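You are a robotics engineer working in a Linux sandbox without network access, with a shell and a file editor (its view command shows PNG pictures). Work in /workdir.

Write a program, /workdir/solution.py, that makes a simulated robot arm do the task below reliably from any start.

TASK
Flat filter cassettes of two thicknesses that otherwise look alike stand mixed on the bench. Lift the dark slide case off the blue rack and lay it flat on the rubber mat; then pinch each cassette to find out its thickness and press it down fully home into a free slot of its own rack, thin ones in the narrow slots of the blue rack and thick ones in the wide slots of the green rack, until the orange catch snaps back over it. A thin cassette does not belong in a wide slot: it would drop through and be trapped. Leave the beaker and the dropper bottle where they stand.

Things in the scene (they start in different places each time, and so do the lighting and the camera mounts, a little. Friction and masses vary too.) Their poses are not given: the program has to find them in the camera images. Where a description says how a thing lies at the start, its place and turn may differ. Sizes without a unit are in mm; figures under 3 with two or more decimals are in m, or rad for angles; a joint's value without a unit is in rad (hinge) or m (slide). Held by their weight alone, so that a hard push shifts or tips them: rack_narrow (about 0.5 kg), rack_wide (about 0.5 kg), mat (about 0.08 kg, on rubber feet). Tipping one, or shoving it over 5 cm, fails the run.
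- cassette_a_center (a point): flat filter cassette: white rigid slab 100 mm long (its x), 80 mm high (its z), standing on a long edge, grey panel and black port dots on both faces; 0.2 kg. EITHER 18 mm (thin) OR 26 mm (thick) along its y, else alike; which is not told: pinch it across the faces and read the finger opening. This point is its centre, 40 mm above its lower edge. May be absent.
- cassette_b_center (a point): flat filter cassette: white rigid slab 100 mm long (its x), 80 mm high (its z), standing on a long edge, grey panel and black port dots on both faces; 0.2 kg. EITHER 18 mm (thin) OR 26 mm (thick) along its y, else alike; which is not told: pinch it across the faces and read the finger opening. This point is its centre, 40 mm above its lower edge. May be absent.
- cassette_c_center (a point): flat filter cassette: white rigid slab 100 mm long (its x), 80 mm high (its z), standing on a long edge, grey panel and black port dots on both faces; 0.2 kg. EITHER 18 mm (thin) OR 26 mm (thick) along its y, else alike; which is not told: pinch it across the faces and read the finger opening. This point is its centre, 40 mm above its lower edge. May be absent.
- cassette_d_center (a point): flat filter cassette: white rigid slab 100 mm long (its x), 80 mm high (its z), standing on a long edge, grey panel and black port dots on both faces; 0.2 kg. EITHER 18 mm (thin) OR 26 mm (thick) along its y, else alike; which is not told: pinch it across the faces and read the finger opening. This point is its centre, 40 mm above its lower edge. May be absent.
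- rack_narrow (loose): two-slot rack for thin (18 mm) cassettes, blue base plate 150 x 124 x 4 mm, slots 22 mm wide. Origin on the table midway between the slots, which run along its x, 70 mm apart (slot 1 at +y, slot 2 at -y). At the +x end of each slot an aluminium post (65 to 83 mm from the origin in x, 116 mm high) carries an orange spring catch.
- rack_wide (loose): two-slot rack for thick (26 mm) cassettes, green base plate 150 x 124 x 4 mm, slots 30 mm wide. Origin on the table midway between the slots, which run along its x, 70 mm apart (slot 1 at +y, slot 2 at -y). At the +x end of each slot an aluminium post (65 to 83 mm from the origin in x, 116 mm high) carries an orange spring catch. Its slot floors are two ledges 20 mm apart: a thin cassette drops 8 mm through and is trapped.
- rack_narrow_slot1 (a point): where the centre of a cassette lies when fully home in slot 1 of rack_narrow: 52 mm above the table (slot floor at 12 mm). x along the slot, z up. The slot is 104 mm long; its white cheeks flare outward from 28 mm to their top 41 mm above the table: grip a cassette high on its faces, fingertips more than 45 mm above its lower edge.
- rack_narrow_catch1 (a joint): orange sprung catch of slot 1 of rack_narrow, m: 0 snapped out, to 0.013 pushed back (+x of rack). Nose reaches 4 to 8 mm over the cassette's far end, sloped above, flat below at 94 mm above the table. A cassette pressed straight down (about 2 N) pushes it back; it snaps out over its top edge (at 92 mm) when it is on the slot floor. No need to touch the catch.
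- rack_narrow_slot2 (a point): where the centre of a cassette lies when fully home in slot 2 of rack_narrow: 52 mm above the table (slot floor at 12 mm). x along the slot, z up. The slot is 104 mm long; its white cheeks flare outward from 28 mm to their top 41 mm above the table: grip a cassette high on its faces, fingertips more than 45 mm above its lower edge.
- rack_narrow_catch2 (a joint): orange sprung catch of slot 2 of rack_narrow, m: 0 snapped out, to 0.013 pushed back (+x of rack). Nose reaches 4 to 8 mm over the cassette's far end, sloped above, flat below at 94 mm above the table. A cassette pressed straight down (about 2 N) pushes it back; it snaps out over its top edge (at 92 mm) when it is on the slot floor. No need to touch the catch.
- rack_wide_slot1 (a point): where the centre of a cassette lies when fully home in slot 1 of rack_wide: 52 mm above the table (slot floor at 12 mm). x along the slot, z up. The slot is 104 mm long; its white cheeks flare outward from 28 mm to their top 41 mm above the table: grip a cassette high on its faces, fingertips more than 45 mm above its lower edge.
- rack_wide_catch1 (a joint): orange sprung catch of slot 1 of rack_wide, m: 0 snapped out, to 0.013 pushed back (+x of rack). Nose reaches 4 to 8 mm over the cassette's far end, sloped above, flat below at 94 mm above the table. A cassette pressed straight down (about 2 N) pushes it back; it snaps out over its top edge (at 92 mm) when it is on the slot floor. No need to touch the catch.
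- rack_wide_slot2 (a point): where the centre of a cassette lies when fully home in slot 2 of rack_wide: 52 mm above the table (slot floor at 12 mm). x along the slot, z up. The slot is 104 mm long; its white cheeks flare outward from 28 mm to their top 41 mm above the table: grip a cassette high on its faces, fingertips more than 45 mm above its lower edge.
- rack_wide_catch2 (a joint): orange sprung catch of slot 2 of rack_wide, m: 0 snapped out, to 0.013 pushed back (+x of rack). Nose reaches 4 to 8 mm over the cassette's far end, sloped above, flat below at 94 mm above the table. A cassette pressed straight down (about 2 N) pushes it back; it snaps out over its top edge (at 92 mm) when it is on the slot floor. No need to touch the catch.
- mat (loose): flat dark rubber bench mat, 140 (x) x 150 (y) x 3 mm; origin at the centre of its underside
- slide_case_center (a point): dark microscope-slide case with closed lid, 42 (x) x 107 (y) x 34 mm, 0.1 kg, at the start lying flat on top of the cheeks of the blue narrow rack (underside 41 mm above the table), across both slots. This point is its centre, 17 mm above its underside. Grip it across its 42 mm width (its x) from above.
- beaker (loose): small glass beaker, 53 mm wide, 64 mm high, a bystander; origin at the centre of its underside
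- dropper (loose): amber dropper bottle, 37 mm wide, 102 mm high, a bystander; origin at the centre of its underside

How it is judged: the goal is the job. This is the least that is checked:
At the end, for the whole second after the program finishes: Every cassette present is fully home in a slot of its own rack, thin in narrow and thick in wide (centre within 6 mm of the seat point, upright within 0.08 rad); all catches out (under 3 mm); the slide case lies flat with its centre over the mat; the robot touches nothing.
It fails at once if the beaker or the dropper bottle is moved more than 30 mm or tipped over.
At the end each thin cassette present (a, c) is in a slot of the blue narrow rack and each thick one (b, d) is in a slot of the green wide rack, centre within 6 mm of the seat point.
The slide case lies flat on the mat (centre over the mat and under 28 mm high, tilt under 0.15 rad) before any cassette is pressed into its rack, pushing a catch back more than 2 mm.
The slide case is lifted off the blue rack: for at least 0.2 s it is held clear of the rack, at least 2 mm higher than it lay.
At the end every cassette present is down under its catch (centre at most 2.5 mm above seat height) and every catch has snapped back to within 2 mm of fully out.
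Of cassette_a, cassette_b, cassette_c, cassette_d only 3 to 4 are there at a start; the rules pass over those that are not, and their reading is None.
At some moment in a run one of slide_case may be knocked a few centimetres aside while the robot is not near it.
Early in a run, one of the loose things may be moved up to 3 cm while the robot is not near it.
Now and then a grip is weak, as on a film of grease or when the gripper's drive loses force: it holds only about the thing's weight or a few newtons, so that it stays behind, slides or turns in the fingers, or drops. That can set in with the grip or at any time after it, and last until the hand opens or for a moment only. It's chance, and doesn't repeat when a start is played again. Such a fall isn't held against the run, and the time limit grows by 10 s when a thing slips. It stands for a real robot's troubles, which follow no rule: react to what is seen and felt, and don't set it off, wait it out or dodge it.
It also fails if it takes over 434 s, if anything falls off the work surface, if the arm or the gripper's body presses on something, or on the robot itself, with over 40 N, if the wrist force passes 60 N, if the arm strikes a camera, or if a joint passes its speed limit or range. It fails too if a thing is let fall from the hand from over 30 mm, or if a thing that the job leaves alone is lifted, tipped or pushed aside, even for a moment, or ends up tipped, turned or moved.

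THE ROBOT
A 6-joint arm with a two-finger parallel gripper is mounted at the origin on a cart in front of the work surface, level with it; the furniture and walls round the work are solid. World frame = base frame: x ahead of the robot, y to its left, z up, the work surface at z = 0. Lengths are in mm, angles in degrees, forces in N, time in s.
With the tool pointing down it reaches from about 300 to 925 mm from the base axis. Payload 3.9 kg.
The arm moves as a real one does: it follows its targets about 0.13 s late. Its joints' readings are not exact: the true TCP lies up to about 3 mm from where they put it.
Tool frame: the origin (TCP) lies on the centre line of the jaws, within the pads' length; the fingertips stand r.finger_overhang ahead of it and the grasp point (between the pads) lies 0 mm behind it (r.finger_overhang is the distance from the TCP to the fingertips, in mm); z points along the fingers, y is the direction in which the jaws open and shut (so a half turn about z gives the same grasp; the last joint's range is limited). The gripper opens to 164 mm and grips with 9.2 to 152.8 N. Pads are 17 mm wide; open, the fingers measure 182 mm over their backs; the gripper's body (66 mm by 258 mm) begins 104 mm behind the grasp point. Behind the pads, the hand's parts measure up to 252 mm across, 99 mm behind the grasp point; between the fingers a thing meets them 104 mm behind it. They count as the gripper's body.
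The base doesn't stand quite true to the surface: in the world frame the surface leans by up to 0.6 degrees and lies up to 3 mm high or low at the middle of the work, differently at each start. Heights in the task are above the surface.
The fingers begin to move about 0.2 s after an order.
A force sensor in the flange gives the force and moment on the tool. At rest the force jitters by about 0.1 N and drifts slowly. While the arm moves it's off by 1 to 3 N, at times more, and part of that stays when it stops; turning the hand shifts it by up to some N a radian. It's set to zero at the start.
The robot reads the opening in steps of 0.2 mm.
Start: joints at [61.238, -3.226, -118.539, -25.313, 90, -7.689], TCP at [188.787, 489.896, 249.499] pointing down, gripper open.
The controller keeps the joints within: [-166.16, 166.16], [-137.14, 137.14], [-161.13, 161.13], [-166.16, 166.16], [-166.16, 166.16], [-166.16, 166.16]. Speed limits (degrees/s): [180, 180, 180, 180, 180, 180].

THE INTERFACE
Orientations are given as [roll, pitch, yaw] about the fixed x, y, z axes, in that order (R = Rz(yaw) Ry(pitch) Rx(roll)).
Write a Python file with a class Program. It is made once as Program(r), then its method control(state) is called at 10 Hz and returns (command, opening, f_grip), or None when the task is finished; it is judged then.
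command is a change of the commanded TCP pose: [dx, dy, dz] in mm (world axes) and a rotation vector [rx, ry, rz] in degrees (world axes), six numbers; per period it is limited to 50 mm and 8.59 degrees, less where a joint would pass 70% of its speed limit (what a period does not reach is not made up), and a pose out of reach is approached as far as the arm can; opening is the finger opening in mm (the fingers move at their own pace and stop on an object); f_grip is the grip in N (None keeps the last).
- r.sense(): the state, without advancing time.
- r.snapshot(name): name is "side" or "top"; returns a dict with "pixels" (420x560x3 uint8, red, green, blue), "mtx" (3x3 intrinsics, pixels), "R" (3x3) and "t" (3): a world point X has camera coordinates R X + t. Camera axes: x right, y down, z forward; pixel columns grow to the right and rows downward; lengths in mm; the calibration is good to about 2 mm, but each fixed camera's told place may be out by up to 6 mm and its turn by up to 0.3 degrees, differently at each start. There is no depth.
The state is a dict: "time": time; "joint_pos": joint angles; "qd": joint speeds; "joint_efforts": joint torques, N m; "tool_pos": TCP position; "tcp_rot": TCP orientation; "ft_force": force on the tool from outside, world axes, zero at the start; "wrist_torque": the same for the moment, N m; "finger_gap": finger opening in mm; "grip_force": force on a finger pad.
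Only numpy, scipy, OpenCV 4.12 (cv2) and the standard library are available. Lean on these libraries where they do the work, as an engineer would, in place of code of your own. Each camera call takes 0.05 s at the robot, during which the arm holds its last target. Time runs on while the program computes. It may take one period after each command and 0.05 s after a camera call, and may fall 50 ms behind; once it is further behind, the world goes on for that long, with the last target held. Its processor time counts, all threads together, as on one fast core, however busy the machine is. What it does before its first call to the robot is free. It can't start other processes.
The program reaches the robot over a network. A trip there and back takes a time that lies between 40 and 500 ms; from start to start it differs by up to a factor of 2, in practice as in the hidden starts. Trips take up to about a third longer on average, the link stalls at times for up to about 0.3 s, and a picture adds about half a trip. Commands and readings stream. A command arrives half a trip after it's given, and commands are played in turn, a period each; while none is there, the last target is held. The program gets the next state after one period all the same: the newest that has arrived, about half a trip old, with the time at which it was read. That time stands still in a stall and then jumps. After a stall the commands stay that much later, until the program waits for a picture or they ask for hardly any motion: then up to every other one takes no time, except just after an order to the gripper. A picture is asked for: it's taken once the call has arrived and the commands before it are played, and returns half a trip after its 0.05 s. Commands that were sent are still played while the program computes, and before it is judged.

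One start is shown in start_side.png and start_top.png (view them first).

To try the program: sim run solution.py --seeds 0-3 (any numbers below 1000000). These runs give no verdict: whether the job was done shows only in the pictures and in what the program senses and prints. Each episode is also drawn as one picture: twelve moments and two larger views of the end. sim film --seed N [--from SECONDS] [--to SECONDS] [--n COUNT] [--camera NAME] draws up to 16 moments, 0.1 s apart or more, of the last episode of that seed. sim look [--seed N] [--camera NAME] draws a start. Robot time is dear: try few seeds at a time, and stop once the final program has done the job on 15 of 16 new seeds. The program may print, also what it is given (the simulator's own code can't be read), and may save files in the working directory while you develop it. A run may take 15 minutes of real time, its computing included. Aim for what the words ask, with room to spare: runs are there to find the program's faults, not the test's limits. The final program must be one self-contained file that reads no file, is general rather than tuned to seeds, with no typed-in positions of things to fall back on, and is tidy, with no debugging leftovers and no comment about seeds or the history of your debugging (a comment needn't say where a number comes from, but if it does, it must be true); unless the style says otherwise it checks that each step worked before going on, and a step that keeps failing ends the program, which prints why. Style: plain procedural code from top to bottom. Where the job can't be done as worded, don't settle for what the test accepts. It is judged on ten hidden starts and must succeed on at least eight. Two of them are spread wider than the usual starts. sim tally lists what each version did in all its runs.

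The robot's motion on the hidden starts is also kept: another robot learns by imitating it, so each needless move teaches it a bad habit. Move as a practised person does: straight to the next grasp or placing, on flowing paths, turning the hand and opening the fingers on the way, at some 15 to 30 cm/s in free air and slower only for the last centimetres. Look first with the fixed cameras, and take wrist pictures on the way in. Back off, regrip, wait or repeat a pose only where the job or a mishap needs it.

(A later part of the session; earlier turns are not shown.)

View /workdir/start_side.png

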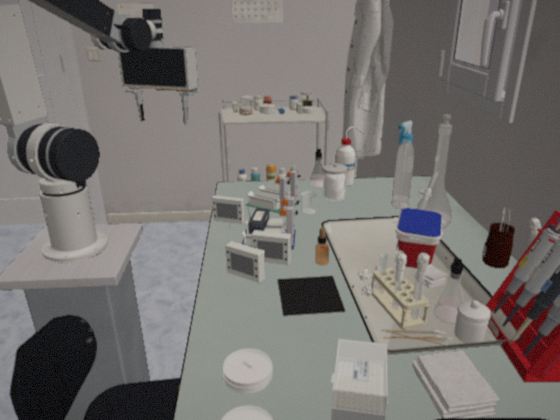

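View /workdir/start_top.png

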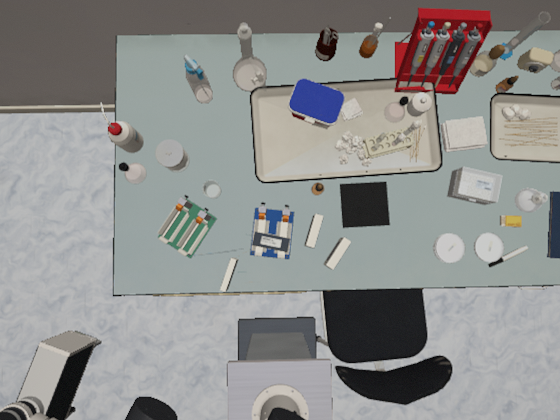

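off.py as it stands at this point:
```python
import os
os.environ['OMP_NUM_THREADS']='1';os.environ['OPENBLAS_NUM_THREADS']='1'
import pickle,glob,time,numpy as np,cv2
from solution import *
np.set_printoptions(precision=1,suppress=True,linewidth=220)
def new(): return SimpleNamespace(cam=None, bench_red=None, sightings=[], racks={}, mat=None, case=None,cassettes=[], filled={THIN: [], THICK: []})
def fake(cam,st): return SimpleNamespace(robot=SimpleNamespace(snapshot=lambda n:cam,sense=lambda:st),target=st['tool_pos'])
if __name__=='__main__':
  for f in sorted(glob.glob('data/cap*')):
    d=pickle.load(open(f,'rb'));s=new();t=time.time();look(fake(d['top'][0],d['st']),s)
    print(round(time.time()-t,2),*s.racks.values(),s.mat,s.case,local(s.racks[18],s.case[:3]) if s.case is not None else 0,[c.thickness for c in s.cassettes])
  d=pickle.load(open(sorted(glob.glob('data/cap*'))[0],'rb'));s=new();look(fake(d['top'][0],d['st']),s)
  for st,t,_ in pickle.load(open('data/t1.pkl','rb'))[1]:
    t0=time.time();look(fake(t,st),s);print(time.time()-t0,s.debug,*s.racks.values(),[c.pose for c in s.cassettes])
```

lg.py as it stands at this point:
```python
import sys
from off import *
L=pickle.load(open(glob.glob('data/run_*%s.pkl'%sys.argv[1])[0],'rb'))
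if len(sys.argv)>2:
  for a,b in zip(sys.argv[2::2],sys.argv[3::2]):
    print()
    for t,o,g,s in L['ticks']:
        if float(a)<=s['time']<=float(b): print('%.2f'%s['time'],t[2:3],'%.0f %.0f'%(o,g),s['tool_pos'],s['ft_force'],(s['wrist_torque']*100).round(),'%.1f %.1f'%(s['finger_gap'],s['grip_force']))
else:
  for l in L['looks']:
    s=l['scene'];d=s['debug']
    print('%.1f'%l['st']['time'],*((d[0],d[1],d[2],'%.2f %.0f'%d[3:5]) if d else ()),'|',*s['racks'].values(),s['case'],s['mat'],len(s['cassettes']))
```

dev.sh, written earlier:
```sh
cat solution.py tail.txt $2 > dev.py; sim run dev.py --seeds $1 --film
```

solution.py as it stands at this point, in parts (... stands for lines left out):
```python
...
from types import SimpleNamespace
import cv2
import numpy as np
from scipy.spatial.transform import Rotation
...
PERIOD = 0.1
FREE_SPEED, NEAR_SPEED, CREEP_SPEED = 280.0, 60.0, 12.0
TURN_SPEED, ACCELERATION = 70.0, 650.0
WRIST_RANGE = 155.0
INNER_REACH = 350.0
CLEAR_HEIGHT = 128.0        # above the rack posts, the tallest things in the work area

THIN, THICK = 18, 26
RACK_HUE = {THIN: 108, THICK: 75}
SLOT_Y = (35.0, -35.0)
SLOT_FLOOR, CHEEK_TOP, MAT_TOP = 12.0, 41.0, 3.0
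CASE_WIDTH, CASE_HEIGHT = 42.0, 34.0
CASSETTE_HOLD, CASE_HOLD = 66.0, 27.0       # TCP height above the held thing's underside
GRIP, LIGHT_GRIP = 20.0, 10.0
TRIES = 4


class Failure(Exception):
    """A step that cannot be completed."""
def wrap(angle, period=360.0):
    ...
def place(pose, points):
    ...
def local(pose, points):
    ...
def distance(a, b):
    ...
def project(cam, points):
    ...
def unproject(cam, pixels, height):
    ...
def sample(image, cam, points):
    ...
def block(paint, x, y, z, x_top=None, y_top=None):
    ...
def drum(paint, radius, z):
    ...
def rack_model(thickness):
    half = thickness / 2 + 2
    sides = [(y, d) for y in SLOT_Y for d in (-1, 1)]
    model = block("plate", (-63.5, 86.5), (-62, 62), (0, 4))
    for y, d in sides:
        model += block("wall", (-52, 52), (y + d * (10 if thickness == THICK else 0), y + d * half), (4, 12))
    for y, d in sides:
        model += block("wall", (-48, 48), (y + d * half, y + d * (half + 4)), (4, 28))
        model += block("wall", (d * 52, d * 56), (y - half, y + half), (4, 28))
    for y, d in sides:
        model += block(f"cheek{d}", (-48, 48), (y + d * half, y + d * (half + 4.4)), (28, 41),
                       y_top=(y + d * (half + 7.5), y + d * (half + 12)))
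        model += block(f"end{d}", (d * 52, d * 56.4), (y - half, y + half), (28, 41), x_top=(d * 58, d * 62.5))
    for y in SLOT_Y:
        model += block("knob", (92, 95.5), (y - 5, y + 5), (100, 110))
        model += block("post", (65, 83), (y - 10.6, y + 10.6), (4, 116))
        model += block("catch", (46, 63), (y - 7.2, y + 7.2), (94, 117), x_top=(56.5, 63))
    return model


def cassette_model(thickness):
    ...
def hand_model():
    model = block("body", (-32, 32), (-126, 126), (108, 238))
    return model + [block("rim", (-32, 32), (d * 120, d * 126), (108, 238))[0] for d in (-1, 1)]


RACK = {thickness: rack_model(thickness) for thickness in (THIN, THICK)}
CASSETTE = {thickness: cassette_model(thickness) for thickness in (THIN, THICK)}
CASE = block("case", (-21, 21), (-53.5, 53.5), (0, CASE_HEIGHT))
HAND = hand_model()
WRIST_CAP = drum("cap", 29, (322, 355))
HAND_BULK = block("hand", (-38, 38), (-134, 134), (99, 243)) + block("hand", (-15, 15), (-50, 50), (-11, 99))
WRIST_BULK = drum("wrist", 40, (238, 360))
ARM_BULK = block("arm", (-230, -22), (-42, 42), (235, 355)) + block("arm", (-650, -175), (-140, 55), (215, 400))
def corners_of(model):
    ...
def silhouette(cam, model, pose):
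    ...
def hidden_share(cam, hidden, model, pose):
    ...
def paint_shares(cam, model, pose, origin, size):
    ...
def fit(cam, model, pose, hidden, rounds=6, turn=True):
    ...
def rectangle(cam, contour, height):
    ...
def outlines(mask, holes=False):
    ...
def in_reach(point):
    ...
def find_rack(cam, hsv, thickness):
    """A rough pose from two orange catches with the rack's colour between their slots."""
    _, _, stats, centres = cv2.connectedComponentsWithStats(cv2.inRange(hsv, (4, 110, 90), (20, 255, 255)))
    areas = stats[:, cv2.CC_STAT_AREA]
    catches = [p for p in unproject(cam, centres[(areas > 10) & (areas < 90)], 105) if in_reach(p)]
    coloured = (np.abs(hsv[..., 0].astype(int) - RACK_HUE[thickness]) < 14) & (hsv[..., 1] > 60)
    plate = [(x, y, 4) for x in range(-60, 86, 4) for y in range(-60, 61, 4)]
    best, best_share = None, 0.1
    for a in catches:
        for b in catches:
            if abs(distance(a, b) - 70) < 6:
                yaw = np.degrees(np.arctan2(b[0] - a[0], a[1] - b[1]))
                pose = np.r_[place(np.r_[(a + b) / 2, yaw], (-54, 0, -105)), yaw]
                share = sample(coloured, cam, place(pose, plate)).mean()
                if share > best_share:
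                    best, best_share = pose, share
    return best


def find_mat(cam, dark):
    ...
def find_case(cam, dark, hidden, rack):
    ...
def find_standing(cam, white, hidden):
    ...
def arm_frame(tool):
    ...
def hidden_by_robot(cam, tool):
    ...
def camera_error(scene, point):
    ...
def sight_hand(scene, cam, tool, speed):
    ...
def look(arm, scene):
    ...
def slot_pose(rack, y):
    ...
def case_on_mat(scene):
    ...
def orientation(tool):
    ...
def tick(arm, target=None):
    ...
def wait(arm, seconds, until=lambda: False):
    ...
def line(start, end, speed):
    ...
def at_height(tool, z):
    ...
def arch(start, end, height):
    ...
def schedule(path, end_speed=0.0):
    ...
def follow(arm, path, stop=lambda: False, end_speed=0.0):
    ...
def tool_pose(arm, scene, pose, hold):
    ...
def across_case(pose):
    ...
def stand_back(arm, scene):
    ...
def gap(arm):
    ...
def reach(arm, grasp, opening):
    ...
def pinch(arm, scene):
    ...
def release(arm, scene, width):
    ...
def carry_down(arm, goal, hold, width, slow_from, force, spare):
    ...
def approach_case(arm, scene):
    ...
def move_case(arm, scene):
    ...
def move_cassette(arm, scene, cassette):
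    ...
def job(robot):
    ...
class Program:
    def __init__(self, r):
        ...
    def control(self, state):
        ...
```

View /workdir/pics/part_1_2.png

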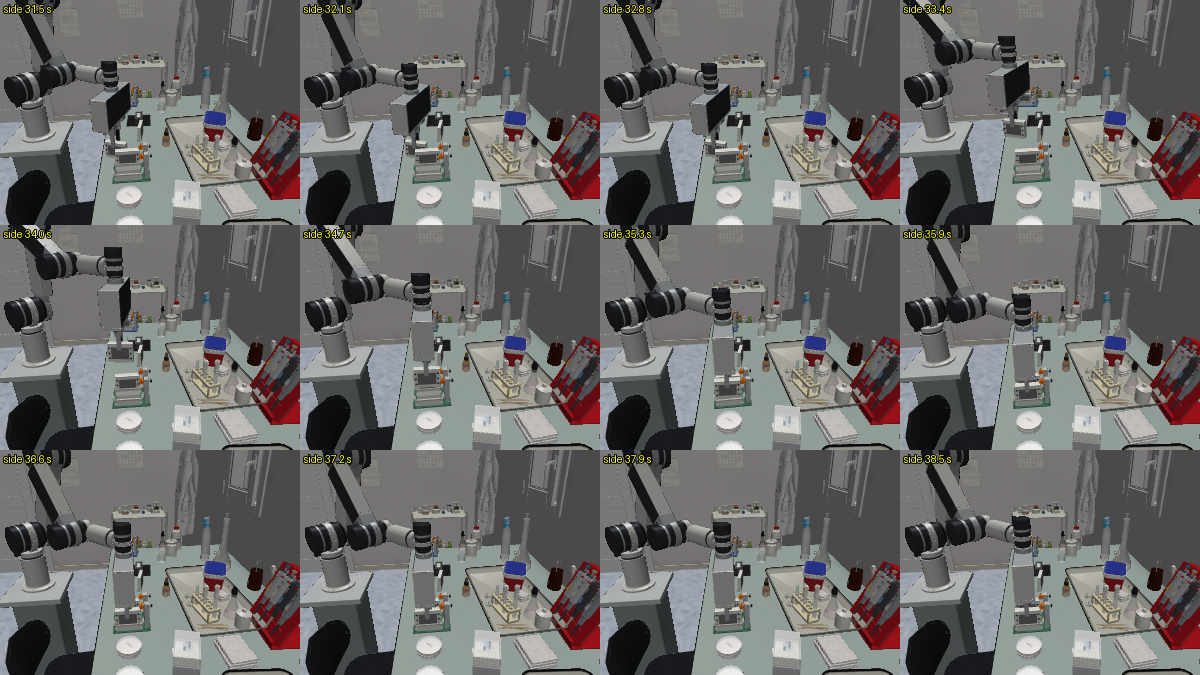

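```bash
cd /workdir; cat > ins.py <<'E'
import sys
from off import *
import itertools
for r in sys.argv[1:]:
  L=pickle.load(open(glob.glob('data/run_*%s.pkl'%r)[0],'rb'));T=L['ticks']
  for k,g in itertools.groupby(T,key=lambda t:t[1]==0):
    g=list(g)
    if not k or g[-1][0][2]<50 or g[-1][0][2]>110: continue
    top=max(range(len(g)),key=lambda i:g[i][3]['tool_pos'][2]*(i>8));g=[t for t in g[top:] if t[3]['tool_pos'][2]<190]
    if not g: continue
    R=Rotation.from_euler('z',-wrap(g[-1][0][3],180),degrees=True).as_matrix();f0=g[0][3]['ft_force'];m0=g[0][3]['wrist_torque']
    print(r,'%.1f'%g[-1][3]['time'],g[-1][0])
    for nm,f in (('z ',lambda s:s['tool_pos'][2]),('fz',lambda s:(s['ft_force']-f0)[2]),('my',lambda s:(R@s['wrist_torque'])[1]*100),('mx',lambda s:(R@s['wrist_torque'])[0]*100),('gf',lambda s:s['grip_force'])):
        print(nm,' '.join(('%5.1f' if nm=='fz' else '%5.0f')%f(t[3]) for t in g))
E
python3 ins.py 7827 6206 6930
```

```text
7827 35.7 [617.7  47.2  69.  -10.1   0. ]
z    190   174   162   156   128   118   111   107   102    99    94    90    86    83    80    79    78
fz   0.0  -1.5  -1.0  -1.7  -2.3  -2.0  -1.4  -1.3  -1.8  -1.3   0.0  -1.1  -0.5  -1.5  -1.5  -1.4   8.6
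my   -42   -30   -13     7     4     6     2    -0     2     0    18     1    -2    -0   -23   -31    46
mx   -25   -23   -22   -24   -21   -18   -22   -23   -23   -22    -8    -5    -4    -5   -25   -20   -25
gf    20    20    20    20    20    20    20    20    20    10    10    10    10    10    10    10    10
7827 44.7 [ 513.6 -295.1   69.    -7.4    0. ]
z    181   167   149   135   119   112   107   105    97    94    88    85    81    80    78    78
fz   0.0   0.5  -0.5  -0.7  -0.9  -0.4  -0.2  -0.3   0.0   4.2   0.2   0.1  -0.9  -0.8  -0.3  16.0
my   -29   -30     3    -1    -1    -0    -2    -3    -4   -94   -72   -70   -35   -61   -43    90
mx   -28   -24   -24   -23   -23   -23   -24   -25   -25   -27   -27   -24   -29   -21   -23    29
gf    20    20    20    20    20    20    20    20    10    10    10    10    10    10    10    10
7827 63.8 [606.  -21.4  69.  -10.3   0. ]
z    186   171   157   153   133   124   115   106   104    99    92    87    84    81    79    78    77    77
fz   0.0  -1.0  -0.3  -0.6  -1.1  -1.5  -1.8  -1.3  -0.6  -0.3   0.8  -0.3  -1.5  -1.0  -0.6  -0.7   7.8  16.1
my   -34   -30     2     7     2     1     1     1    -0    -1   -17   -27   -35   -47   -45   -52    36   104
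mx   -29   -23   -24   -22   -23   -25   -21   -24   -22   -21   -22   -23   -23   -22   -21   -23   -20   -20
gf    20    20    20    20    20    20    20    20    20    10    10    10    10    10    10    10    10    10
7827 73.0 [ 504.2 -363.9   69.  -187.     0. ]
z    188   174   162   141   127   116   111   106   102    98    92    89    85    81    79    78    78    78
fz   0.0  -0.6  -0.1  -0.7  -1.0  -1.0  -1.4  -0.3  -0.7  -0.5  -1.0  -0.0  -0.4  -1.2  -0.5   4.1   4.1  13.7
my    28    30    62    62    60    60    56    56    57    58    52    51    47     9    19    46    46   139
mx   -40   -37   -34   -35   -35   -35   -37   -36   -35   -34   -34   -34   -37   -34   -34   -44   -44     7
gf    20    20    20    20    20    20    20    20    20    10    10    10    10    10    10    10    10    10
6206 16.3 [ 543.9 -245.    71.    -7.7    0. ]
z    190   179   170   150   141   120   112   107   102    98    93    89    85    82    79    79    79
fz   0.0  -0.3   0.2   0.2  -0.2  -2.1  -1.1   0.3  -0.4  -0.5   0.0  -0.6  -0.6  -0.1   2.3   4.1  17.0
my    -1     0     1    32    30    26    24    25    26    21    -3    -6   -12   -18   -21   -38   125
mx   -11    -5    -3    -2    -2    -1    -1    -3    -2    -1    -3     0    -3    -2    16    -5    34
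gf    20    20    20    20    20    20    20    20    20    10    10    10    10    10    10    10    10
6206 24.6 [510.1 295.4  71.  -27.5   0. ]
z    186   162   147   135   120   113   108   103    98    95    91    85    82    79    78    78
fz   0.0  -0.5  -1.0  -1.3  -2.2  -1.7  -1.5  -1.3   0.2   4.7  -1.4  -0.4  -1.4  -1.2   4.9  15.7
my     2    37    29    18     8    12    23    23   -20   -41   -28   -36   -57   -21     6    85
mx     7    -2    -3     0    -1    -2    -2    -2    -6   -34     5     2     7    -2   -57  -123
gf    20    20    20    20    20    20    20    20    10    10    10    10    10    10    10    10
6206 33.5 [ 533.9 -314.6   71.    -7.9    0. ]
z    181   166   148   137   124   116   108   103    98    94    91    85    81    80    78    78
fz   0.0   0.3  -0.9  -0.8  -1.0  -1.5  -0.7  -0.2  -0.5   0.4   0.2  -0.4  -1.1  -0.2   5.0  11.9
my    -1    31    37    33    32    32    32    32    32    30    31    29    24     0    31    87
mx    -7    -3    -3    -4    -3    -1    -3    -3    -2    -3    -2    -3     2    -2    11    11
gf    20    20    20    20    20    20    20    20    10    10    10    10    10    10    10    10
6930 18.2 [466.3 369.5  69.  170.4   0. ]
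z    169   154   140   126   117   110   107   107   101    94    89    84    81    79    78    77    76    75    73    72    71
fz   0.0  -0.5  -0.9  -1.6  -2.6  -1.5  -1.2  -1.2   1.0  -0.5  -0.4   1.7   0.9   1.4   1.3   1.6   1.2   1.6   1.8   1.8  10.6
my    25    25     2     1    -0    15    20    20   -29   -27   -11    -0    -1    -1    -0    -1     0    -1    -1    -1    61
mx    -1    -3     1    -2    -3    -1    -2    -2     1    -6    -6   -20    -8   -11   -14   -16   -15   -15   -13   -14   -63
gf    20    20    20    20    20    20    20    20    10    10    10    10    10    10    10    10    10    10    10    10    10
6930 28.1 [ 483.2 -347.1   69.     0.     0. ]
z    190   166   151   132   120   112   107   105   100    95    89    84    81    80    78    77    77
fz   0.0   0.1  -0.3  -0.9  -1.2  -1.3  -0.8  -0.9  -0.7   1.9  -0.4  -0.4  -0.3  -1.2   0.1   2.7  12.0
my    -5    24    26    -2    -4    -3    -3    -5     0   -46    -7   -14   -18   -38    -9   -20    64
mx   -11    -2    -1     1    -2    -1    -1    -1    -3    -8    -1    -2    -2    -3    -3    26    40
gf    20    20    20    20    20    20    20    20    10    10    10    10    10    10    10    10    10
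6930 36.8 [ 484.  -415.7   69.    -0.5    0. ]
z    182   168   150   146   131   117   109   105   101    96    93    88    83    81    79    78    77    75    75    73    72    71    70    69
fz   0.0   1.2   0.3  -0.1   0.0  -0.5  -0.0  -0.2   0.2   3.9   1.7   2.2   2.4   2.7   3.1   3.3   3.0   3.5   3.4   3.4   3.2   3.5   3.4   3.2
my    -6    25    31    25     1    -4    -3    -4    -3   -56     1     4    -3    -4    -3    -4    -3    -3    -4    -5    -5    -2    -3    -2
mx    -7    -0    -1    -0    -4    -0    -2    -2    -2     5   -24   -13     9     8    13    20    19    19    19    18    16    17    11    14
gf    20    20    20    20    20    20    20    20    20    10    10    10    10    10    10    10    10    10    10    10    10    10    10    10
6930 46.7 [478.3 438.1  72.2  -9.    0. ]
z    188   176   157   143   133   119   112   107   103   100    94    88    84    82
fz   0.0  -0.8  -0.7  -0.9  -1.9  -2.2  -1.5  -1.1   0.6   1.7  -0.4  -0.4  -1.8  17.2
my    -4    24    34    -4    -4    -3    -3    -3   -50   -56   -29   -35   -34    72
mx    10     1     0    -1     1     1     1     1    -8    -5     9     7    -1   -91
gf    20    20    20    20    20    20    20    20    20    10    10    10    10    10
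```

```bash
cd /workdir; cat > x1.txt <<'E'
_cd=carry_down; _N=[0]
def carry_down(arm, goal, hold, width, *a):
    if hold==CASSETTE_HOLD and width>22:
        _N[0]+=1
        yield from follow(arm, arch(arm.target, at_height(goal,190), 194))
        for z in (190,150,125,112):
            yield from follow(arm, line(arm.target, at_height(goal,z),150)); yield from wait(arm,.6)
            _LOG.setdefault('side',[]).append((arm.robot.snapshot('side'),arm.robot.sense()))
        yield from follow(arm, line(arm.target, at_height(goal,-2+78),30)); yield from wait(arm,.9)
        _LOG['side'].append((arm.robot.snapshot('side'),arm.robot.sense()))
        if _N[0]==2: raise Failure('test over')
        return 0,0
    return (yield from _cd(arm, goal, hold, width, *a))
E
sh dev.sh 2 x1.txt; python3 - <<'E'
from off import *
f=max(glob.glob('data/run*'),key=os.path.getmtime);L=pickle.load(open(f,'rb'));ims=[]
for c,s in L['side']:
    print(s['tool_pos'],s['ft_force'],s['wrist_torque']*100)
    uv=project(c,s['tool_pos']-[0,0,26]).round();im=cv2.resize(cv2.getRectSubPix(c['pixels'],(75,75),tuple(uv)),None,fx=5,fy=5,interpolation=cv2.INTER_CUBIC)[:,:,::-1].copy()
    q=project(c,place(np.r_[s['tool_pos'],s['tcp_rot'][2]],[(-50,-13,14),(50,-13,14),(50,-13,-66),(-50,-13,-66)]))
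    cv2.polylines(im,[((q-uv+37.5)*5).astype(np.int32)],True,(0,0,255));ims.append(im)
cv2.imwrite('m0.png',np.vstack([np.hstack(ims[:5]),np.hstack(ims[5:])]))
E
```

View /workdir/m0.png

```text
seed 2: ran (51.28 s, 0.47 s of it while the program computed)
  peaks (forces smoothed over 0.04 s; joint_speed as a share of its limit): {'wrist_N': 18.29, 'joint_speed': 0.37}
  printed:
    [9.2] case 41.664 (np.float64(-1.134385669717787), array([-6.3, -0.1, 12.9]))
    [17.3] cassette 18 17.794 (np.float64(2.7344542569238826), array([-5.5, -3.5,  9.3]))
    [34.0] cassette 26 25.823 (0, 0)
    [49.1] stopped: test over
    [49.1] data/run_15248566266.pkl
seed 2 drawn, picture: /workdir/pics/film_25_2.png
1 run
[ 483.4 -346.6  190.4] [-1.8 -1.8 -1.2] [-0.3 -4.2 -3.9]
[ 483.4 -346.7  150.5] [-1.9 -1.3 -1. ] [-2.4 -4.  -2.9]
[ 483.4 -346.7  125.5] [-2.5 -1.6 -1.2] [-1.5 -3.  -3.8]
[ 483.4 -346.7  112.5] [-2.  -1.3 -1.3] [-1.6 -3.2 -2.5]
[ 483.7 -346.9   76.9] [-3.3 -0.5  6. ] [38.1 40.4 -1. ]
[ 484.  -415.4  190.5] [-1.8 -1.6 -1.8] [-1.  -3.3 -2.5]
[ 483.9 -415.6  150.5] [-3.1 -1.5 -1.4] [-4.3 24.7 -3. ]
[ 483.9 -415.5  125.5] [-3.2 -1.2 -1.5] [-0.2 22.  -2.9]
[ 484.1 -415.4  112.5] [-2.4 -1.  -1.9] [ 2.6 23.3 -1.6]
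[ 484.8 -416.3   77.9] [-4.1  0.7  9.6] [71.8 40.6 -2. ]
```

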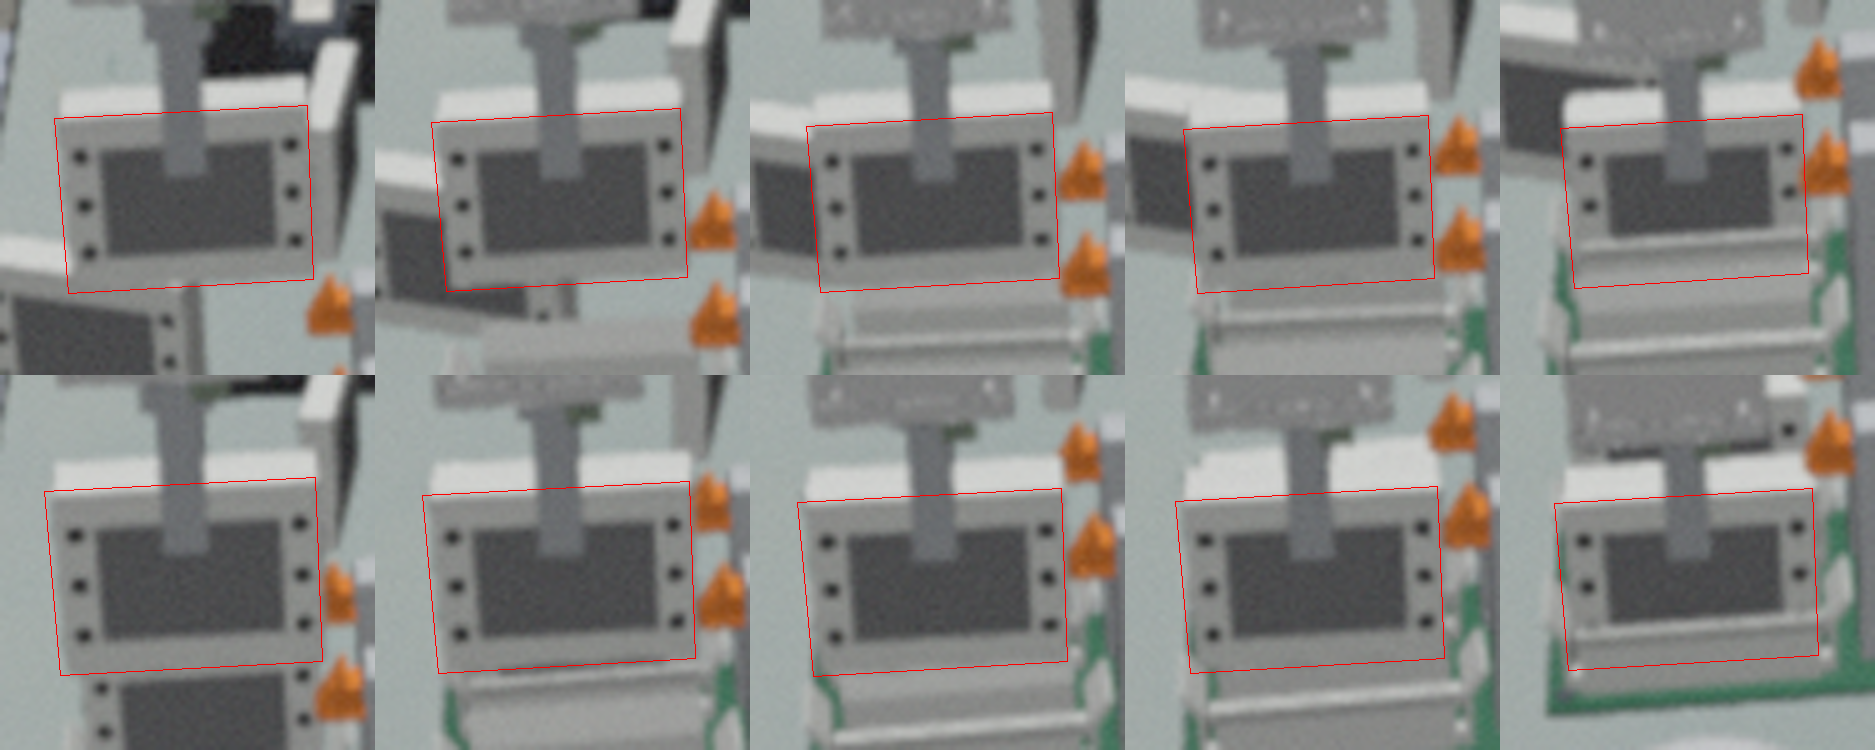

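```bash
cd /workdir; cat > seat.py <<'E'
from off import *
for f in sorted(glob.glob('data/run*')):
    L=pickle.load(open(f,'rb'));l=L['looks'][-1];c=l['cam'];s=l['scene']
    hid=hidden_by_robot(c,np.r_[l['st']['tool_pos'],l['st']['tcp_rot'][2]])
    for t in (18,26):
        r=s['racks'][t]
        for y in s['filled'][t]:
            p=slot_pose(r,y)
            if hidden_share(c,hid,CASSETTE[t],p)>0: continue
            xs=np.arange(-70,75,.5);P=project(c,place(r,[[(x,y+d,92) for x in xs] for d in(-3,0,3)])).astype(np.float32)
            v=cv2.remap(c['pixels'],P[...,0],P[...,1],cv2.INTER_LINEAR).astype(float).mean(0)
            print(f[-8:],t,y,'R',v[28:56:2,0].round().astype(int),'B',v[216:250:2,2].round().astype(int))
print(xs[28:56:2],xs[216:250:2])
E
python3 seat.py; python3 lg.py 6266; cat > zs.py <<'E'
from off import *
ims=[]
for f in sorted(glob.glob('data/run*'))[:3]:
    L=pickle.load(open(f,'rb'));l=L['looks'][-1];c=l['cam'];s=l['scene']
    for t in (18,26):
        g=np.dstack([*np.meshgrid(np.arange(-80,105,.3),np.arange(75,-75,-.3)),np.full((500,617),92)])
        P=project(c,place(s['racks'][t],g)).astype(np.float32);im=cv2.remap(c['pixels'],P[...,0],P[...,1],cv2.INTER_CUBIC)[:,:,::-1].copy()
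        for x in(-50,44,50,65,83): im[::6,int((x+80)/.3)]=(0,0,255)
        ims.append(im)
cv2.imwrite('m0.png',np.vstack([np.hstack(ims[0::2]),np.hstack(ims[1::2])]))
E
python3 zs.py
```

View /workdir/m0.png

```text
6206.pkl 18 -35.0 R [153 152 150 151 156 165 176 185 193 196 196 195 194 194] B [182 182 182 181 179 170 155 132 100  63  39  25  25  26  27  30  33]
6206.pkl 26 35.0 R [150 149 144 139 137 150 163 176 185 193 199 198 198 197] B [184 184 185 186 185 179 172 160 135 110  80  55  30  18  22  26  29]
6206.pkl 26 -35.0 R [133 131 125 120 111 104  97 111 136 161 177 187 198 199] B [183 183 184 185 183 177 171 155 132 108  79  51  24  19  23  27  28]
6930.pkl 18 -35.0 R [162 148 135 139 157 174 191 206 221 226 226 225 223 223] B [222 223 222 219 215 202 183 161 121  76  37  29  32  35  36  36  37]
6930.pkl 18 35.0 R [161 159 161 168 176 189 202 214 219 222 225 224 224 223] B [221 222 223 223 213 202 185 142  93  49  39  37  36  36  36  36  38]
6930.pkl 26 35.0 R [148 142 133 125 126 151 175 192 202 212 218 217 215 214] B [208 208 210 212 213 205 192 179 138  86  34  26  28  30  30  30  30]
6930.pkl 26 -35.0 R [160 153 147 153 159 166 180 192 204 207 211 213 213 213] B [207 208 209 207 203 199 185 165 145 112  74  33  24  28  31  32  33]
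7827.pkl 18 35.0 R [ 83  80  77  73  81 114 148 176 188 200 206 205 204 203] B [199 199 201 202 200 190 180 162 130  95  66  51  36  33  35  37  37]
7827.pkl 18 -35.0 R [100  99 100 102 109 132 157 177 187 197 202 202 201 200] B [197 197 199 200 199 188 177 159 124  87  57  46  36  31  32  33  35]
7827.pkl 26 35.0 R [152 144 132 118 109 115 124 145 167 188 200 205 210 210] B [202 202 203 203 202 200 191 174 156 124  86  45  29  31  35  37  38]
7827.pkl 26 -35.0 R [151 142 132 121 113 119 143 170 187 198 207 210 209 208] B [201 201 202 203 202 196 189 174 147 121  84  57  34  27  31  36  38]
6266.pkl 18 -35.0 R [147 137 126 119 113 129 157 185 201 209 217 219 218 218] B [216 217 218 218 209 198 183 141  97  54  42  38  36  38  39  39  40]
[-56. -55. -54. -53. -52. -51. -50. -49. -48. -47. -46. -45. -44. -43.] [38. 39. 40. 41. 42. 43. 44. 45. 46. 47. 48. 49. 50. 51. 52. 53. 54.]
0.4 | [476.1 406.4   0.   -9.5] [ 487.  -379.9    0.     0. ] [458.5 408.4  41.  178.3] [553.9 116.4   0.   -4.1] 4
2.3 [295.5 457.7 213.3  76.6] [1.9 3.7] [4.1 4.2] 0.80 3 | [476.1 406.9   0.   -9.5] [ 486.9 -379.9    0.     0. ] [458.5 408.4  41.  178.3] [553.9 116.4   0.   -4.1] 4
4.9 [456.2 404.8  68.7  88.3] [3.5 2.7] [5.4 3.5] 0.79 7 | [476.1 406.9   0.   -9.5] [ 486.9 -379.9    0.     0. ] [458.5 408.4  41.  178.3] [553.9 116.4   0.   -4.1] 4
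10.1 [550.6 113.7  21.6  85.9] [3.1 2.6] [6.6 2.1] 0.80 7 | [476.1 407.    0.   -9.6] [ 487.  -379.9    0.     0. ] [553.9 116.4   3.   -4.1] [553.9 116.4   0.   -4.1] 4
13.2 [409.2 164.6  66.8  97.4] [3.5 1.8] [6.  2.4] 0.79 8 | [476.2 407.1   0.   -9.6] [ 487.  -379.9    0.     0. ] [554.7 115.7   3.  174.2] [553.9 116.4   0.   -4.1] 4
18.2 [466.7 369.9  72.8 170.4] [3.4 3.5] [4.7 1.6] 0.74 7 | [476.2 407.1   0.   -9.6] [ 487.  -379.9    0.     0. ] [554.7 115.7   3.  174.2] [555.  116.6   0.   -4. ] 3
22.2 [428.1  18.7  66.8 101.2] [2.6 2. ] [5.1 1.9] 0.76 8 | [476.4 406.7   0.   -9.1] [ 487.  -379.9    0.     0. ] [554.7 115.7   3.  174.2] [555.  116.6   0.   -4. ] 3
35.6 [ 483.4 -346.6   76.4    0. ] [4.2 1.2] [3.3 2.7] 0.75 4 | [476.5 406.6   0.   -9.1] [ 487.  -379.9    0.     0. ] [554.9 115.7   3.  174.5] [555.  116.6   0.   -4. ] 2
38.4 [ 433.1 -255.8   66.7  -21. ] [4.  1.5] [3.2 3.2] 0.75 6 | [476.5 406.6   0.   -9.1] [ 487.7 -378.6    0.    -0.6] [554.9 115.7   3.  174.5] [555.  116.6   0.   -4. ] 2
```

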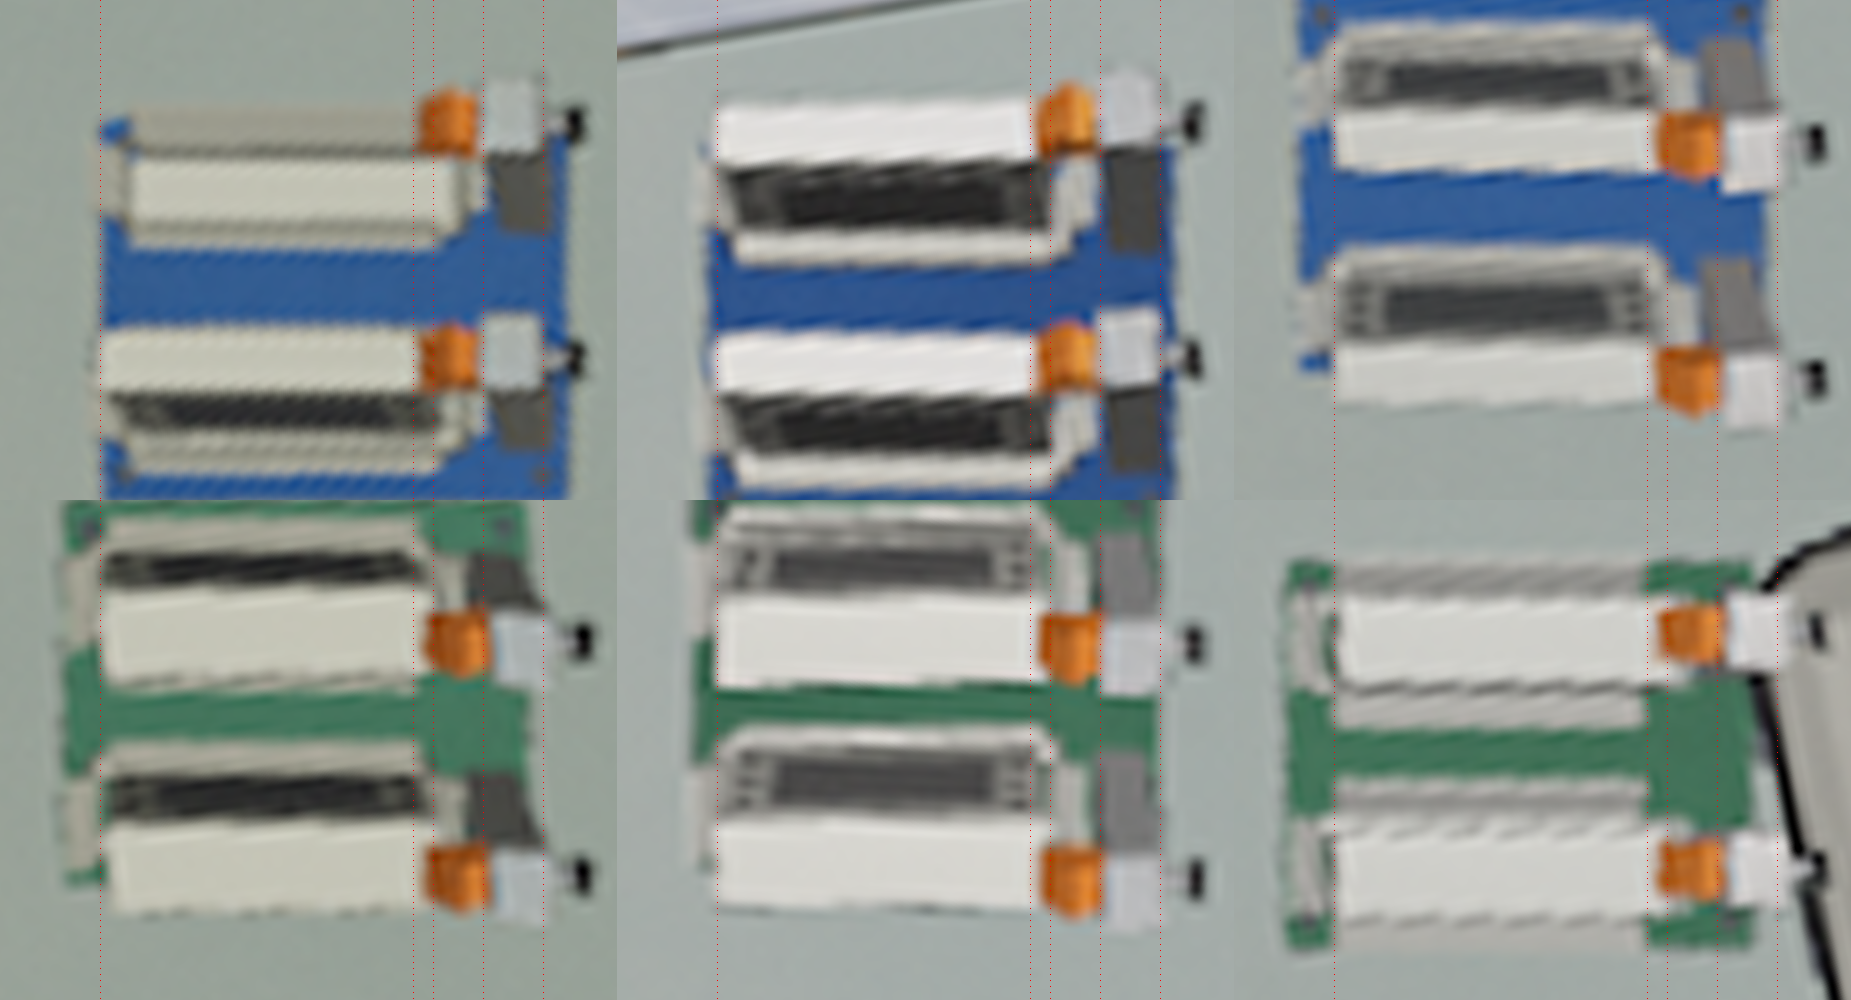

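```bash
cd /workdir; cat > h2.py <<'E'
from off import *
from scipy.optimize import least_squares
import solution as S
runs=[[l for l in pickle.load(open(f,'rb'))['looks'] if l['scene']['debug']] for f in sorted(glob.glob('data/run*'))[:3]]
def model(g):
    x=(g['ox']-g['b'],g['ox']+g['b'])
    m=block("body",x,(-g['a'],g['a']),(g['z0'],g['z1']))
    m+=block("panel",x,(-g['r'],g['r']),(g['z0'],g['z1']))[2::2]
    return m+[block("rim",x,(d*g['r'],d*g['a']),(g['z0'],g['z1']))[0] for d in(-1,1)]
def res(c,m,p,hid,w=None):
    px=project(c,place(p,corners_of(HAND_BULK)).reshape(-1,3));o=np.maximum(px.min(0).astype(int)-3,0);e=np.minimum(px.max(0).astype(int)+3,[560,420]);W=np.s_[o[1]:e[1],o[0]:e[0]]
    sh=paint_shares(c,m,p,o,e-o);im=c['pixels'][W].astype(np.float32)
    def go(w):
        A=sh*w[...,None];A=A.reshape(-1,A.shape[2]);col=np.linalg.solve(A.T@sh.reshape(A.shape)+.05*np.eye(A.shape[1]),A.T@im.reshape(-1,3)+7);return im-sh@col
    if w is None:
        u=((cv2.dilate(np.uint8(sh[...,0]<.7),np.ones((5,5)))>0)&~hid[W])*1.;w=u
        for i in range(4): w=u/(1+(go(w)**2).mean(2)/100)
    return (go(w)*np.sqrt(w)[...,None])[w>0].ravel(),w
g=dict(ox=0,a=126,b=32,r=120,z0=108,z1=238);keys=list(g)
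for it in range(6):
    Js=[];es=[];out=[]
    for R in runs:
        o=[]
        for l in R:
            c=l['cam'];tool,cap=l['scene']['debug'][:2];cap=np.r_[tool[:2]+cap,tool[2:]]
            hid=silhouette(c,ARM_BULK,arm_frame(cap))|silhouette(c,WRIST_BULK,cap)
            p,ag=fit(c,model(g),cap,hid,5,False);o.append(np.r_[tool,cap[:2]-tool[:2],p[:2]-tool[:2],ag*100])
            e,w=res(c,model(g),cap,hid);es.append(e)
            Js.append(np.array([(res(c,model({**g,k:g[k]+.8}),cap,hid,w)[0]-res(c,model({**g,k:g[k]-.8}),cap,hid,w)[0])/1.6 for k in keys]).T)
        out.append(np.array(o))
    J=np.vstack(Js);e=np.concatenate(es);st=-np.linalg.solve(J.T@J+1e3*np.eye(len(keys)),J.T@e)
    for k,v in zip(keys,st): g[k]+=2*v
    print(e.std(),{k:round(float(v),1) for k,v in g.items()})
for o in out:
    A=np.c_[np.ones(len(o)),o[:,:2]];r=o[:,4:8]-A@np.linalg.lstsq(A,o[:,4:8],rcond=None)[0];print(o,'\n',list(r.std(0).round(2)),(o[:,6:8]-o[:,4:6]).mean(0))
E
python3 h2.py
```

```text
5.25274374489115 {'ox': -0.1, 'a': 128.1, 'b': 32.0, 'r': 120.9, 'z0': 109.4, 'z1': 238.1}
5.077021519875914 {'ox': -0.1, 'a': 128.6, 'b': 32.0, 'r': 121.2, 'z0': 110.6, 'z1': 238.6}
5.049046513415578 {'ox': -0.1, 'a': 128.7, 'b': 32.1, 'r': 121.2, 'z0': 111.5, 'z1': 239.0}
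5.040090470163725 {'ox': -0.1, 'a': 128.8, 'b': 32.1, 'r': 121.3, 'z0': 112.3, 'z1': 239.4}
5.030276642155769 {'ox': -0.1, 'a': 128.8, 'b': 32.2, 'r': 121.3, 'z0': 112.9, 'z1': 239.7}
5.021634363238024 {'ox': -0.1, 'a': 128.8, 'b': 32.2, 'r': 121.3, 'z0': 113.3, 'z1': 239.9}
[[ 369.4  408.9  198.    62.8   -4.2    1.9   -5.     7.1   84.1]
 [ 512.7  344.9   68.7   58.1   -3.5    4.4   -3.8    6.5   79.9]
 [ 604.6   66.8   25.1   93.3   -5.     7.9   -4.5    7.4   80.2]
 [ 512.6  -94.8   66.9   29.7   -4.7    6.8   -4.4    6.9   80.3]
 [ 544.2 -244.6   71.5   -7.7   -3.1    7.1   -3.2    6.1   81.8]
 [ 423.8  -30.5   66.8  -20.2   -4.     7.1   -4.4    6.4   81. ]
 [ 510.4  296.1   71.7  -27.5   -4.2    6.2   -3.4    7.1   77.7]
 [ 417.2  236.4   66.8  -72.    -3.7    5.3   -4.8    6.7   80.4]
 [ 534.6 -314.4   71.9   -7.9   -3.5    7.2   -3.6    6.1   72.2]
 [ 305.8 -184.1  200.6    0.    -3.     6.8   -3.     6.    78.8]] 
 [np.float64(0.52), np.float64(0.96), np.float64(0.57), np.float64(0.31)] [-0.1  0.6]
[[ 295.5  457.7  213.3   76.6    1.8    3.6    2.6    3.9   82.1]
 [ 456.1  404.9   68.7   88.3    3.6    2.7    3.8    3.    83.2]
 [ 550.6  113.8   21.6   85.9    3.2    2.6    4.9    2.3   81.7]
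 [ 409.2  164.6   66.8   97.4    3.4    1.8    4.     2.    79.8]
 [ 466.6  370.1   69.7  170.5    3.4    2.6    4.5    2.7   77.3]
 [ 428.1   18.8   66.8  101.2    2.7    2.1    3.8    2.    74.2]
 [ 483.5 -346.9   69.6    0.     4.     0.5    3.3    0.    78.9]
 [ 433.1 -255.5   66.8  -21.     3.8    1.5    2.2    1.7   78. ]
 [ 484.2 -415.3   69.5   -0.5    4.2    1.3    4.2    0.7   70.7]
 [ 550.3  -88.6   66.7   79.3    3.5    1.     4.2    1.5   81. ]
 [ 478.7  438.7   72.8   -9.     3.2    4.     5.3    3.4   74.7]
 [ 254.7  234.   200.5   -0.     3.     2.3    3.7    2.6   81. ]] 
 [np.float64(0.4), np.float64(0.48), np.float64(0.59), np.float64(0.36)] [ 0.6 -0. ]
[[ 443.8 -115.5  183.1   78.5    2.6    3.7    2.     3.6   85.7]
 [ 493.  -332.8   68.7   82.     2.7    1.8    2.2    0.6   82.4]
 [ 608.8  338.4   24.9   90.2    4.9    2.1    5.3    2.4   82.3]
 [ 437.8  320.2   66.8  179.5    4.1    1.6    4.2    1.2   75.2]
 [ 286.   195.6  200.6    0.     3.8    2.3    3.9    1.5   81. ]
 [ 448.3  147.4   66.7   24.3    3.8    1.2    3.9    1.3   82.5]
 [ 335.2   87.7  200.5   -0.     4.3    1.6    4.     1.8   85.2]
 [ 447.7  146.8   66.7   24.4    4.2    1.2    4.5    1.4   82.4]
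 [ 618.3   47.4   69.7  -10.1    5.5    1.1    5.2    1.3   79.1]
 [ 488.6 -104.4   66.8  -86.2    2.7    1.2    3.1    1.1   80. ]
 [ 514.  -294.8   69.6   -7.4    3.1    0.3    3.1   -0.5   72. ]
 [ 629.3  282.    30.7  -89.9    4.3    1.5    5.2    0.9   81. ]
 [ 607.   340.3   22.6  -89.9    4.8    1.9    5.2    2.1   83.1]
 [ 437.8  318.9   66.7   -0.5    4.1    1.6    4.2    1.4   74.5]
 [ 606.3  -21.2   69.5  -10.3    4.8    1.     5.     0.7   76.1]
 [ 539.1 -179.2   66.8  -97.3    2.5    0.     2.4    0.5   83.3]
 [ 504.4 -363.7   69.5  173.     2.6   -0.1    0.1   -0.3   67.9]
 [ 281.5 -206.4  200.5  180.     1.8    0.3    2.5    0.7   72.5]] 
 [np.float64(0.55), np.float64(0.78), np.float64(0.71), np.float64(0.76)] [-0.  -0.1]
```

```bash
cd /workdir; python3 - <<'E'
s=open('solution.py').read()
s=s.replace('(-63.5, 86.5)','(-65, 85)').replace('(92, 95.5)','(90.5, 94)').replace('(46, 63), (y - 7.2, y + 7.2), (94, 117), x_top=(56.5, 63)','(44.5, 61.5), (y - 7.2, y + 7.2), (94, 117), x_top=(55, 61.5)').replace('block("post", (65, 83)','block("post", (64, 82.5)').replace('(-54, 0, -105)','(-53, 0, -105)')
s=s.replace('''    model = block("body", (-32, 32), (-126, 126), (108, 238))
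    return model + [block("rim", (-32, 32), (d * 120, d * 126), (108, 238))[0] for d in (-1, 1)]''','''    x, z = (-32.2, 32.2), (113, 240)
    return (block("body", x, (-129, 129), z) + block("panel", x, (-121.3, 121.3), z)[2::2]
            + [block("rim", x, (d * 121.3, d * 129), z)[0] for d in (-1, 1)])''')
s=s.replace('CASSETTE_HOLD, CASE_HOLD = 66.0','CASSETTE_HOLD, CASE_HOLD = 62.0')
open('solution.py','w').write(s)
E
cat > x2.txt <<'E'
TRIES=9
_N=[0]
def carry_down(arm, goal, hold, width, *a):
    _N[0]+=1
    if _N[0]>3: raise Failure('test over')
    T=schedule(arch(arm.target, at_height(goal,goal[2]+30), CLEAR_HEIGHT+hold))
    for i,t in enumerate(T[:int(len(T)*.75)]):
        if i>=len(T)*.42: arm.opening=width+3
        yield from tick(arm,t)
    yield from wait(arm,1)
def case_on_mat(scene): return _N[0]>0
E
sh dev.sh 3-5 x2.txt; python3 - <<'E'
from off import *
rows=[]
for f in sorted(glob.glob('data/run*'),key=os.path.getmtime)[-3:]:
    L=pickle.load(open(f,'rb'))['looks'];print(f);ls=[l for l in L if abs(l['target'][2]-200)<1]
    rows.append(np.vstack([l['cam']['pixels'][140:310,100:460,::-1] for l in (L[0],ls[0],ls[-1])]))
cv2.imwrite('m0.png',cv2.resize(np.hstack(rows),None,fx=1.8,fy=1.8,interpolation=cv2.INTER_CUBIC))
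E
```

View /workdir/m0.png

```text
seed 3: ran (33.02 s, 0.56 s of it while the program computed)
  peaks (forces smoothed over 0.04 s; joint_speed as a share of its limit): {'wrist_N': 6.11, 'joint_speed': 0.37}
  printed:
    [9.7] the slide case is not in the fingers
    [18.9] the cassette is not in the fingers
    [27.8] the cassette is not in the fingers
    [30.8] data/run_15520398314.pkl
seed 4: ran (34.73 s, 0.45 s of it while the program computed)
  peaks (forces smoothed over 0.04 s; joint_speed as a share of its limit): {'wrist_N': 5.43, 'joint_speed': 0.45}
  printed:
    [9.0] the slide case is not in the fingers
    [18.7] the cassette is not in the fingers
    [27.1] the cassette is not in the fingers
    [32.9] stopped: test over
    [32.9] data/run_15537254382.pkl
seed 5: ran (30.5 s, 0.49 s of it while the program computed)
  peaks (forces smoothed over 0.04 s; joint_speed as a share of its limit): {'wrist_N': 3.7, 'joint_speed': 0.41}
  printed:
    [8.8] the slide case is not in the fingers
    [18.1] the cassette is not in the fingers
    [25.8] the cassette is not in the fingers
    [28.5] data/run_15520264688.pkl
seed 3 drawn, picture: /workdir/pics/film_28_3.png
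seed 4 drawn, picture: /workdir/pics/film_28_4.png
seed 5 drawn, picture: /workdir/pics/film_28_5.png
3 run
data/run_15520264688.pkl
data/run_15520398314.pkl
data/run_15537254382.pkl
```

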